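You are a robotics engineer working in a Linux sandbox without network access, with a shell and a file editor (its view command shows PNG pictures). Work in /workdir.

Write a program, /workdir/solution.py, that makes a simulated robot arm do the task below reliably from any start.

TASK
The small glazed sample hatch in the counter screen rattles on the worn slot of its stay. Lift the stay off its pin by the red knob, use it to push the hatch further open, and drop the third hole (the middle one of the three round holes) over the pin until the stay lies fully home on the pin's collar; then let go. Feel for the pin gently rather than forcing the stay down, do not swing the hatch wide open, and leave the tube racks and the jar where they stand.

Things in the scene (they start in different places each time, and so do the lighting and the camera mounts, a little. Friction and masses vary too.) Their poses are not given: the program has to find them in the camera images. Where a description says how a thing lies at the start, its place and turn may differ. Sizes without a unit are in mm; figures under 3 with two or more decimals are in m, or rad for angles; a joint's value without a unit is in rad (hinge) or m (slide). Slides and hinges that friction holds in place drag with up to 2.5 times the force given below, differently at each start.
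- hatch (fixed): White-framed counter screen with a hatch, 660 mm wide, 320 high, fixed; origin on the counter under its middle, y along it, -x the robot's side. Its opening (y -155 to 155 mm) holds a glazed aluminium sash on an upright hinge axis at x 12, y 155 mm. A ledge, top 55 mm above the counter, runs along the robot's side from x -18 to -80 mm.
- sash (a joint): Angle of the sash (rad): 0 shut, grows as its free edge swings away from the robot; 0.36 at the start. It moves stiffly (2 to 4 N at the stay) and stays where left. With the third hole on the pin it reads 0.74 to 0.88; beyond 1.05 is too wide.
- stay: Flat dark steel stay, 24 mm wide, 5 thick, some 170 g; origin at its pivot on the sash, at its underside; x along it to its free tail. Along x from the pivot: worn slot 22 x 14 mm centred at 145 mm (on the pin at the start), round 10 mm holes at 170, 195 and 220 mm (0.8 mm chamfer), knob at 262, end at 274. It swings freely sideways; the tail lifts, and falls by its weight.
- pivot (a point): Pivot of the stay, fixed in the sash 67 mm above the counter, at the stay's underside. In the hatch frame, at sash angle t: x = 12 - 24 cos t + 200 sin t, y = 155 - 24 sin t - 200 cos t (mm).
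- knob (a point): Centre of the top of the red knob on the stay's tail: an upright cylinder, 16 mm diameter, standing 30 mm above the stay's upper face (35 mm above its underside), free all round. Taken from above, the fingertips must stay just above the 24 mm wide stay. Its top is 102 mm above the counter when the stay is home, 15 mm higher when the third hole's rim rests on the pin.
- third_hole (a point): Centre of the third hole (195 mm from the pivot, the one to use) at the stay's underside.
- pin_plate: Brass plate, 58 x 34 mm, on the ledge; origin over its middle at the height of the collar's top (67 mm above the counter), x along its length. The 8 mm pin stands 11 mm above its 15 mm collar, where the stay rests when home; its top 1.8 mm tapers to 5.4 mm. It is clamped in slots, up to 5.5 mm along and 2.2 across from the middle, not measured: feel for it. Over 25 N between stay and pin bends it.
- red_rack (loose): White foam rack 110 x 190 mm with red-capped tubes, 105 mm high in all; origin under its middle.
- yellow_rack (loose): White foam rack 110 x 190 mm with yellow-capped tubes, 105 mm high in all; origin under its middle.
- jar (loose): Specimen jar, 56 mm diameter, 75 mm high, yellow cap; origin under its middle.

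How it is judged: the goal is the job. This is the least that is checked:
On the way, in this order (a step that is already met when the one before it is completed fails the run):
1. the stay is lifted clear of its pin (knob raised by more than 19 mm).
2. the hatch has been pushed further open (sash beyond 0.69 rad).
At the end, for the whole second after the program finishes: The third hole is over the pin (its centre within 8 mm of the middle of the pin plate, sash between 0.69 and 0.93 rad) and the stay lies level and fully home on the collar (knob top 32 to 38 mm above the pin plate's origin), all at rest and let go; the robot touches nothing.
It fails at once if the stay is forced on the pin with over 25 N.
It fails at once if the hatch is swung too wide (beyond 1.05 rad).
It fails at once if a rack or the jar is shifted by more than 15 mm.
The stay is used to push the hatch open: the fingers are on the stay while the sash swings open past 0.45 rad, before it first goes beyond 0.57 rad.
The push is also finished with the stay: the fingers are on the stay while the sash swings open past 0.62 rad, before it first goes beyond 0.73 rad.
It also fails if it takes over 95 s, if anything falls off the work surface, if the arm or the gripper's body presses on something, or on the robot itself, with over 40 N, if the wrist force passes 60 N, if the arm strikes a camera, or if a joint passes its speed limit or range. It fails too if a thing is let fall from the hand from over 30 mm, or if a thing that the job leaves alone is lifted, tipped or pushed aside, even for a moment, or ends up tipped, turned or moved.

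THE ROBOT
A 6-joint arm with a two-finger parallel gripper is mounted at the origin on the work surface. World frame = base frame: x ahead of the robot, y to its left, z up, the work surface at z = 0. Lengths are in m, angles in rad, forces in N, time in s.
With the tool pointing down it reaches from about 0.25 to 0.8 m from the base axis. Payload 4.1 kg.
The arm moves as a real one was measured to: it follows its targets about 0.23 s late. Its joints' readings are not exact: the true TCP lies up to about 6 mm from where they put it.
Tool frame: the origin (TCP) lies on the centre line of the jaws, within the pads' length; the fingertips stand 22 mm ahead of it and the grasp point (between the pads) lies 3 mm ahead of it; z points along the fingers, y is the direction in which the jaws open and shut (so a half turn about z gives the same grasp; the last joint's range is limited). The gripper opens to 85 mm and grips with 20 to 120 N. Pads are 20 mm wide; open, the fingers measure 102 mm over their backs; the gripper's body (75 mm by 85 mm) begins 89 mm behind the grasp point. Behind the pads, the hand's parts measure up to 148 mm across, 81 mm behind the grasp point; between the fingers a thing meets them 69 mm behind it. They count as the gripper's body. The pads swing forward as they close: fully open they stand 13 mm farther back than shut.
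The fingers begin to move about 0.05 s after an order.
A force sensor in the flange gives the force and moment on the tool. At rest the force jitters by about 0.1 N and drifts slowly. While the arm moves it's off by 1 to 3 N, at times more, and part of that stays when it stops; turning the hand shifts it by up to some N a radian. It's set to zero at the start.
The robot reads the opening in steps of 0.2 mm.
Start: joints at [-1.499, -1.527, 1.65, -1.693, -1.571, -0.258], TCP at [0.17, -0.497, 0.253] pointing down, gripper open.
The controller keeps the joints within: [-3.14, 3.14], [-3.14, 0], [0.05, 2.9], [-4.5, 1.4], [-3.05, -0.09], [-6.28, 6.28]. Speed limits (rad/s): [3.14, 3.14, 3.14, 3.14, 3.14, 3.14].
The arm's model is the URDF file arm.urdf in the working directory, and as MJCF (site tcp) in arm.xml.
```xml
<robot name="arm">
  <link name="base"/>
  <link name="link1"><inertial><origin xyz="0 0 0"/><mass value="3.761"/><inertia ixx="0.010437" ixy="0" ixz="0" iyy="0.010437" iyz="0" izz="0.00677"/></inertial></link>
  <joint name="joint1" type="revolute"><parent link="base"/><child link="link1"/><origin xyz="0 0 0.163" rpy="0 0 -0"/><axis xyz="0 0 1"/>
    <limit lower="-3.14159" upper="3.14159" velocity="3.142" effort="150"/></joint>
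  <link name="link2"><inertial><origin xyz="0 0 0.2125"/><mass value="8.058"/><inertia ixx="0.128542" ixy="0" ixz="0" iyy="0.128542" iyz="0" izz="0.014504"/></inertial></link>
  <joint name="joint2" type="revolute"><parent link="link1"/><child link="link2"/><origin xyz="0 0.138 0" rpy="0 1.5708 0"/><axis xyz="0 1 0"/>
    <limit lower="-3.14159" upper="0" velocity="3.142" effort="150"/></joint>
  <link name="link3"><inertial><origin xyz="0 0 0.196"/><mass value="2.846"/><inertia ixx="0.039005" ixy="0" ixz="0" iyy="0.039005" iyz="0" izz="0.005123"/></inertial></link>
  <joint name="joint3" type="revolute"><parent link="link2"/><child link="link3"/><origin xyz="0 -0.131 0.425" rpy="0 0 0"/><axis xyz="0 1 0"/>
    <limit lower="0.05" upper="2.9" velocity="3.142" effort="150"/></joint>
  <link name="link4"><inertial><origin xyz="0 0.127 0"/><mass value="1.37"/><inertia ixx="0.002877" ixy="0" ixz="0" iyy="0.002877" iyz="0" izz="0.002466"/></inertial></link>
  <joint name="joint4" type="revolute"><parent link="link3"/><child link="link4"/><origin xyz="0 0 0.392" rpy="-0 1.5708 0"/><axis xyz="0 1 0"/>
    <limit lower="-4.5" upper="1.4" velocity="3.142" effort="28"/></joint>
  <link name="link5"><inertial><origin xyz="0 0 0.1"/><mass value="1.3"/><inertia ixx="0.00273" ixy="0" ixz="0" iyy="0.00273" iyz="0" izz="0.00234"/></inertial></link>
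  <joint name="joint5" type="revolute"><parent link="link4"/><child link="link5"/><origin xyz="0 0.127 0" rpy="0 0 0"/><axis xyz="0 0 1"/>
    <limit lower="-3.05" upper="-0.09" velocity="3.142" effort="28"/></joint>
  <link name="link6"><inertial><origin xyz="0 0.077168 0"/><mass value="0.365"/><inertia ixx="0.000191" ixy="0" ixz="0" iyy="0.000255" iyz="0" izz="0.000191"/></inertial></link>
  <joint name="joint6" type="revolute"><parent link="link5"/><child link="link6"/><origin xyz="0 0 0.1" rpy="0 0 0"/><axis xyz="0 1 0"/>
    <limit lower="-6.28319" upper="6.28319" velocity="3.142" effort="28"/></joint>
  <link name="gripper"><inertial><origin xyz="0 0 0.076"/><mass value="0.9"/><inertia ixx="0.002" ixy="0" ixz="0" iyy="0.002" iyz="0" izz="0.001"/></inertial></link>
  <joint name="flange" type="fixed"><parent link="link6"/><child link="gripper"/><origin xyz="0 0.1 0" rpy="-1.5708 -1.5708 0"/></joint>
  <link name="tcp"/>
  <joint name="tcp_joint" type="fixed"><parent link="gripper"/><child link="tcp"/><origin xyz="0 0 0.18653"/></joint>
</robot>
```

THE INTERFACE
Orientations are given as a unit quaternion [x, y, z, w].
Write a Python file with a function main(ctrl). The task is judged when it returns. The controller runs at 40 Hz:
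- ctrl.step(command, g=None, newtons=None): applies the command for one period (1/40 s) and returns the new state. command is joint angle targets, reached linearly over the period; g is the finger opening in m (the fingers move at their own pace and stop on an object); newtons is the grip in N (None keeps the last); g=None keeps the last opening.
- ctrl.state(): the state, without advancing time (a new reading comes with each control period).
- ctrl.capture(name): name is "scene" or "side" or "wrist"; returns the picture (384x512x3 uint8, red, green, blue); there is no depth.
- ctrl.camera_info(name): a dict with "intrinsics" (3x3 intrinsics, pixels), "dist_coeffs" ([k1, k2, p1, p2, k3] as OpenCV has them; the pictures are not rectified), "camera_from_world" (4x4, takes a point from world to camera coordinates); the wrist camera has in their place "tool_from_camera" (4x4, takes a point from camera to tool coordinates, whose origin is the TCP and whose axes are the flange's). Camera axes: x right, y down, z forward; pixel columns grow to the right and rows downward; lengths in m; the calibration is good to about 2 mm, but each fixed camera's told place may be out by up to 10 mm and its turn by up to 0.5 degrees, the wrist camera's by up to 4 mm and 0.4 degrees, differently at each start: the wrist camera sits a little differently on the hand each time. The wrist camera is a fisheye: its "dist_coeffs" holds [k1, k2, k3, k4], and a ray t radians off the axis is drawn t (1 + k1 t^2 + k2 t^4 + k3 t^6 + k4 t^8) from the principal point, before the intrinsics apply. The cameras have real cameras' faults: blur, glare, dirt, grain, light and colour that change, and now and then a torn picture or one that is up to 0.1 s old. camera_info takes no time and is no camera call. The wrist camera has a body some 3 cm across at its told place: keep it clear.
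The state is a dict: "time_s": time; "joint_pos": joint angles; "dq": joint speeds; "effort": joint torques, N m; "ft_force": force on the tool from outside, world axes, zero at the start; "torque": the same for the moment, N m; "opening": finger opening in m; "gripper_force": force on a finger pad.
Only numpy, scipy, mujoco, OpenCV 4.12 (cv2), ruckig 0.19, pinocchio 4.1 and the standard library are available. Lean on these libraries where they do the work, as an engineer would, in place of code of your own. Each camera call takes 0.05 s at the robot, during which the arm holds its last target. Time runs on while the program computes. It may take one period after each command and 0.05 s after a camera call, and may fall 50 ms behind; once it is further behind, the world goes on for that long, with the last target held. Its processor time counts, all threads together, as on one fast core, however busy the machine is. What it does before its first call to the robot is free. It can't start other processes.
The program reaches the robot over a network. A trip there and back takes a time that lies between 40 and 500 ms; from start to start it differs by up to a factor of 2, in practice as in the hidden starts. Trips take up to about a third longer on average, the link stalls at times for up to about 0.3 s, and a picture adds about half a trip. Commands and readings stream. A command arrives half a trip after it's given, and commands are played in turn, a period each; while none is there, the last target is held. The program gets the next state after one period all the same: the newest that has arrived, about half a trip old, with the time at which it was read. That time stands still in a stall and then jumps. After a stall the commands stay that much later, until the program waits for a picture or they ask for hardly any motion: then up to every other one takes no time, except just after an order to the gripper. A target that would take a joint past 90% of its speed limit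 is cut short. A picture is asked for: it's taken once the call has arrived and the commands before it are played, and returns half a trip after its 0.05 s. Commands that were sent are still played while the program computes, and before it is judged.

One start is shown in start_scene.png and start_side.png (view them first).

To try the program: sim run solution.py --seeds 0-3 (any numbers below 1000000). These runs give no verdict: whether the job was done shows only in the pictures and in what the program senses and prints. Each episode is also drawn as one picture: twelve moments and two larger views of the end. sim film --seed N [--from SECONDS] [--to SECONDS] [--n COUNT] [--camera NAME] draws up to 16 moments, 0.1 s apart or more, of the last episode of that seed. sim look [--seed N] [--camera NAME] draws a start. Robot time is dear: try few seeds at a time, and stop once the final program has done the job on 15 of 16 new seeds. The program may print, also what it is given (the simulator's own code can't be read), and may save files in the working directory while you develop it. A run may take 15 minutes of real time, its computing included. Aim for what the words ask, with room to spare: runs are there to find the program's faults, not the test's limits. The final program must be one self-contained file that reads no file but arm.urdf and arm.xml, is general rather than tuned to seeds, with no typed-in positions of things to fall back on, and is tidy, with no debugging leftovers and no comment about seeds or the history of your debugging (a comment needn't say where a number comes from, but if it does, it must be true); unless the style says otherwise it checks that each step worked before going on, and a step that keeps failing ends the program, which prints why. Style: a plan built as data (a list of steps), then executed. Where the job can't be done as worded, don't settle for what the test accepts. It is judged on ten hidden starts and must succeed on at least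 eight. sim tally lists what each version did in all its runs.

View /workdir/start_scene.png

View /workdir/start_side.png

```bash
cd /workdir; ls -la; cat arm.xml; sim --help; sim run --help; sim look --help; sim film --help; nproc
```

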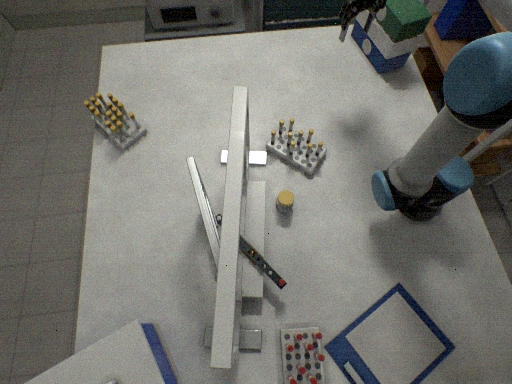

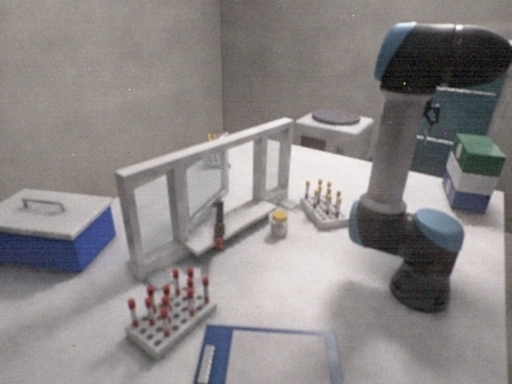

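```text
total 652
drwxr-xr-x  3 agent agent   4096 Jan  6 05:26 .
drwxr-xr-x 23 root  root    4096 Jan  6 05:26 ..
-rw-r--r--  1 agent agent   2854 Jan  1  1970 arm.urdf
-rw-r--r--  1 agent agent   1909 Jan  1  1970 arm.xml
drwxr-xr-x  2 agent agent   4096 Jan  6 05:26 pics
-rw-r--r--  1 agent agent 378926 Jan  1  1970 start_scene.png
-rw-r--r--  1 agent agent 263640 Jan  1  1970 start_side.png
<mujoco model="arm">
  <compiler angle="radian" eulerseq="XYZ"/>
  <worldbody>
    <body name="link1" pos="0 0 0.163" euler="0 0 -0">
      <joint name="joint1" axis="0 0 1" range="-3.14159 3.14159" armature="2.92"/>
      <inertial pos="0 0 0" mass="3.761" fullinertia="0.010437 0.010437 0.00677 0 0 0"/>
      <body name="link2" pos="0 0.138 0" euler="0 1.5708 0">
        <joint name="joint2" axis="0 1 0" range="-3.14159 0" armature="2.92"/>
        <inertial pos="0 0 0.2125" mass="8.058" fullinertia="0.128542 0.128542 0.014504 0 0 0"/>
        <body name="link3" pos="0 -0.131 0.425" euler="0 0 0">
          <joint name="joint3" axis="0 1 0" range="0.05 2.9" armature="2.59"/>
          <inertial pos="0 0 0.196" mass="2.846" fullinertia="0.039005 0.039005 0.005123 0 0 0"/>
          <body name="link4" pos="0 0 0.392" euler="-0 1.5708 0">
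            <joint name="joint4" axis="0 1 0" range="-4.5 1.4" armature="0.303"/>
            <inertial pos="0 0.127 0" mass="1.37" fullinertia="0.002877 0.002877 0.002466 0 0 0"/>
            <body name="link5" pos="0 0.127 0" euler="0 0 0">
              <joint name="joint5" axis="0 0 1" range="-3.05 -0.09" armature="0.298"/>
              <inertial pos="0 0 0.1" mass="1.3" fullinertia="0.00273 0.00273 0.00234 0 0 0"/>
              <body name="link6" pos="0 0 0.1" euler="0 0 0">
                <joint name="joint6" axis="0 1 0" range="-6.28319 6.28319" armature="0.292"/>
                <inertial pos="0 0.077168 0" mass="0.365" fullinertia="0.000191 0.000255 0.000191 0 0 0"/>
                <body name="gripper" pos="0 0.1 0" euler="-1.5708 -1.5708 0">
                  <inertial pos="0 0 0.076" mass="0.9" diaginertia="0.002 0.002 0.001"/>
                  <site name="tcp" pos="0 0 0.18653"/>
                </body>
              </body>
            </body>
          </body>
        </body>
      </body>
    </body>
  </worldbody>
</mujoco>usage: sim [-h] {run,look,film,tally} ...

positional arguments:
  {run,look,film,tally}

options:
  -h, --help            show this help message and exit
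usage: sim run [-h] [--seeds SEEDS] [--film] program

positional arguments:
  program

options:
  -h, --help     show this help message and exit
  --seeds SEEDS
  --film
usage: sim look [-h] [--seed SEED] [--camera CAMERA]

options:
  -h, --help       show this help message and exit
  --seed SEED
  --camera CAMERA
usage: sim film [-h] [--seed SEED] [--from START] [--to STOP] [--n N]
                [--camera CAMERA]

options:
  -h, --help       show this help message and exit
  --seed SEED
  --from START
  --to STOP
  --n N
  --camera CAMERA
4
```

```bash
cd /workdir; for s in 1 2 3 4 5 6; do sim look --seed $s --camera scene; sim look --seed $s --camera side; done; sim look --seed 1 --camera wrist; sim look --seed 1; ls pics; sim tally
```

```text
picture: /workdir/pics/look_1.png
picture: /workdir/pics/look_2.png
picture: /workdir/pics/look_3.png
picture: /workdir/pics/look_4.png
picture: /workdir/pics/look_5.png
picture: /workdir/pics/look_6.png
picture: /workdir/pics/look_7.png
picture: /workdir/pics/look_8.png
picture: /workdir/pics/look_9.png
picture: /workdir/pics/look_10.png
picture: /workdir/pics/look_11.png
picture: /workdir/pics/look_12.png
picture: /workdir/pics/look_13.png
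picture: /workdir/pics/look_14.png
look_1.png
look_10.png
look_11.png
look_12.png
look_13.png
look_14.png
look_2.png
look_3.png
look_4.png
look_5.png
look_6.png
look_7.png
look_8.png
look_9.png
no runs yet
```

```bash
cd /workdir; python3 -c "
import cv2,numpy as np
I=[cv2.imread(f'pics/look_{i}.png') for i in range(1,15)]
print([i.shape for i in I])
cv2.imwrite('m1.png',np.vstack([np.hstack(I[0:6:2]),np.hstack(I[6:12:2])]))
cv2.imwrite('m2.png',np.vstack([np.hstack(I[1:6:2]),np.hstack(I[7:12:2])]))
"
```

View /workdir/m1.png

View /workdir/m2.png

View /workdir/pics/look_13.png

```text
[(384, 512, 3), (384, 512, 3), (384, 512, 3), (384, 512, 3), (384, 512, 3), (384, 512, 3), (384, 512, 3), (384, 512, 3), (384, 512, 3), (384, 512, 3), (384, 512, 3), (384, 512, 3), (384, 512, 3), (384, 512, 3)]
```

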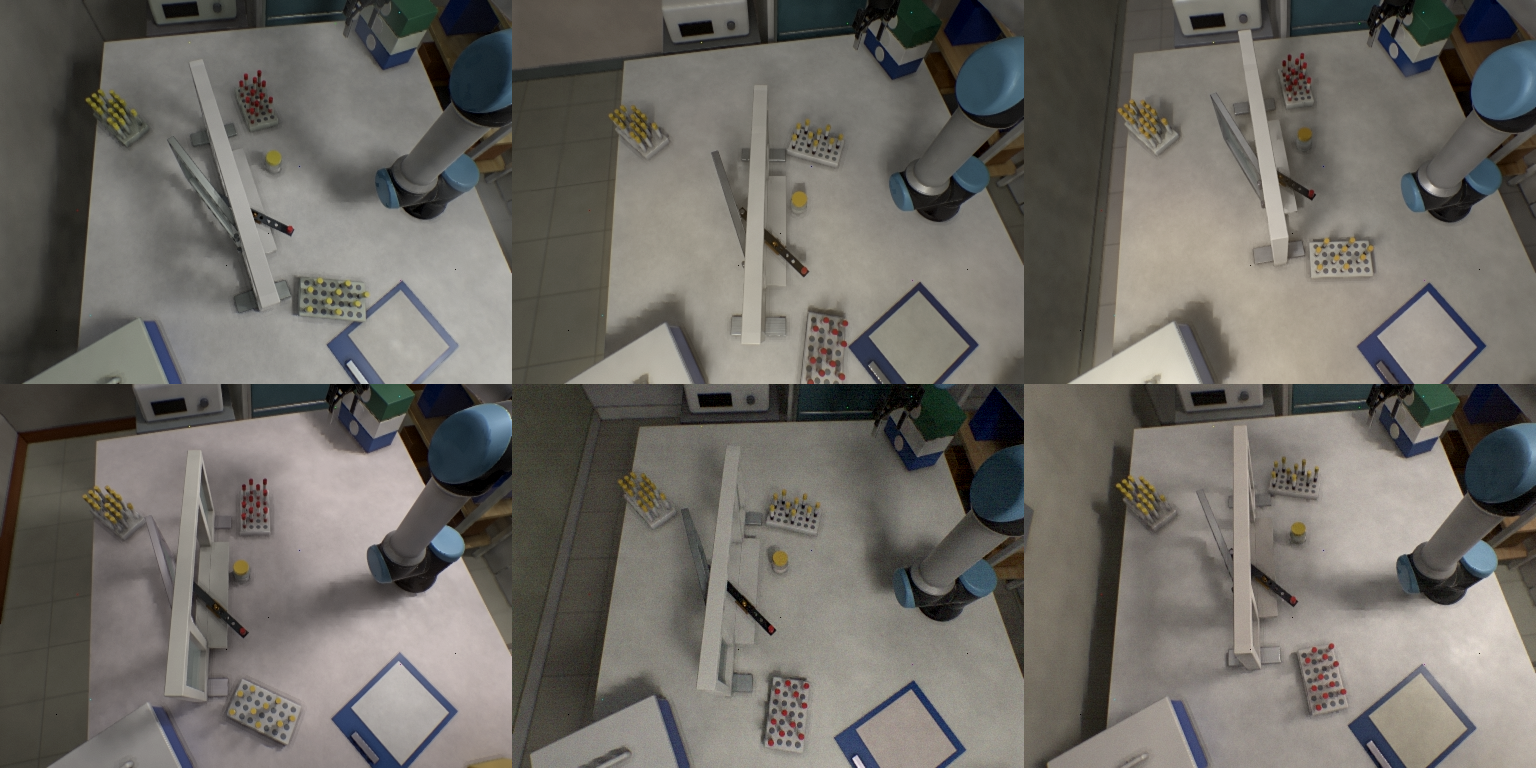

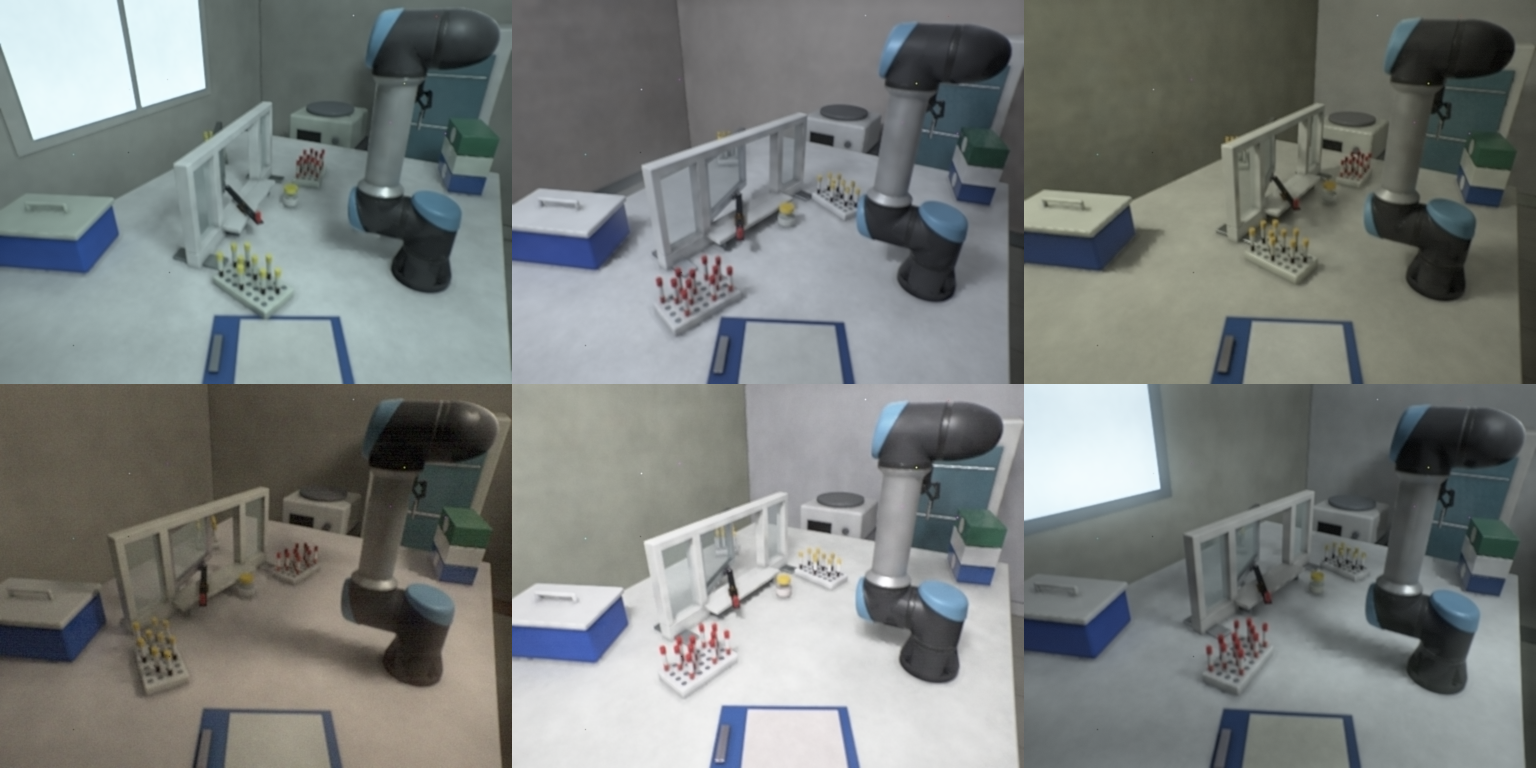

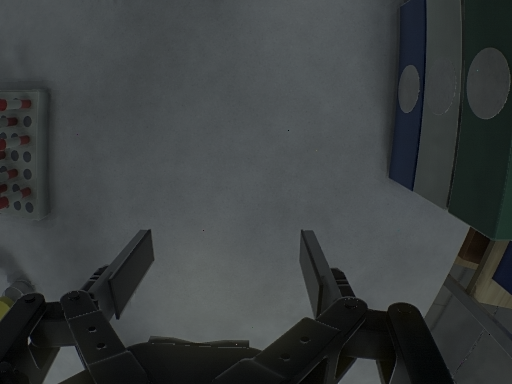

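```bash
cd /workdir; mkdir -p d; cat > p0.py <<'E'
import numpy as np, pickle, cv2
def main(ctrl):
    np.set_printoptions(precision=4,suppress=True)
    for n in ("scene","side","wrist"):
        print(n,ctrl.camera_info(n))
    print(ctrl.state())
    for n in ("scene","side","wrist"):
        ctrl.capture(n); print(ctrl.state()["time_s"])
E
sim run p0.py --seeds 1
```

```text
seed 1: ran (2.44 s)
  peaks (forces smoothed over 0.04 s; joint_speed as a share of its limit): {'wrist_N': 0.02, 'joint_speed': 0.0}
  printed:
    scene {'intrinsics': array([[313.168,   0.   , 257.476],
           [  0.   , 312.816, 193.404],
           [  0.   ,   0.   ,   1.   ]]), 'dist_coeffs': array([-0.0517,  0.0628,  0.0005,  0.001 , -0.0213]), 'camera_from_world': array([[-0.9926,  0.1216,  0.0013,  0.5481],
           [ 0.1124,  0.9214, -0.3719,  0.0099],
           [-0.0465, -0.369 , -0.9283,  1.0318],
           [ 0.    ,  0.    ,  0.    ,  1.    ]])}
    side {'intrinsics': array([[351.616,   0.   , 255.5  ],
           [  0.   , 351.616, 191.5  ],
           [  0.   ,   0.   ,   1.   ]]), 'dist_coeffs': array([-0.05,  0.06,  0.  ,  0.  ,  0.  ]), 'camera_from_world': array([[-0.8616, -0.5073, -0.0183,  0.4461],
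           [-0.2225,  0.4098, -0.8846,  0.2222],
           [ 0.4563, -0.7581, -0.466 ,  0.9516],
           [ 0.    ,  0.    ,  0.    ,  1.    ]])}
    wrist {'intrinsics': array([[335.44,   0.  , 255.5 ],
           [  0.  , 335.2 , 191.5 ],
           [  0.  ,   0.  ,   1.  ]]), 'dist_coeffs': array([-0.012,  0.   ,  0.   ,  0.   ]), 'tool_from_camera': array([[ 0.0007, -0.9674, -0.2534,  0.0757],
           [ 1.    ,  0.0008, -0.0003,  0.0154],
           [ 0.0005, -0.2534,  0.9674, -0.1664],
           [ 0.    ,  0.    ,  0.    ,  1.    ]])}
    {'time_s': 0.0, 'joint_pos': array([-1.4991, -1.5271,  1.6496, -1.6932, -1.5708, -0.2581]), 'dq': array([ 0.    ,  0.0004, -0.001 , -0.0001,  0.0013,  0.0008]), 'effort': array([  0.0168, -24.7943, -22.9842,  -2.546 ,   0.0179,   0.0145]), 'ft_force': array([0., 0., 0.]), 'torque': array([0.0141, 0.0094, 0.0053]), 'gripper_force': 0.0, 'opening': 0.085405}
    0.2583
    0.6417
    1.0333
1 run
```

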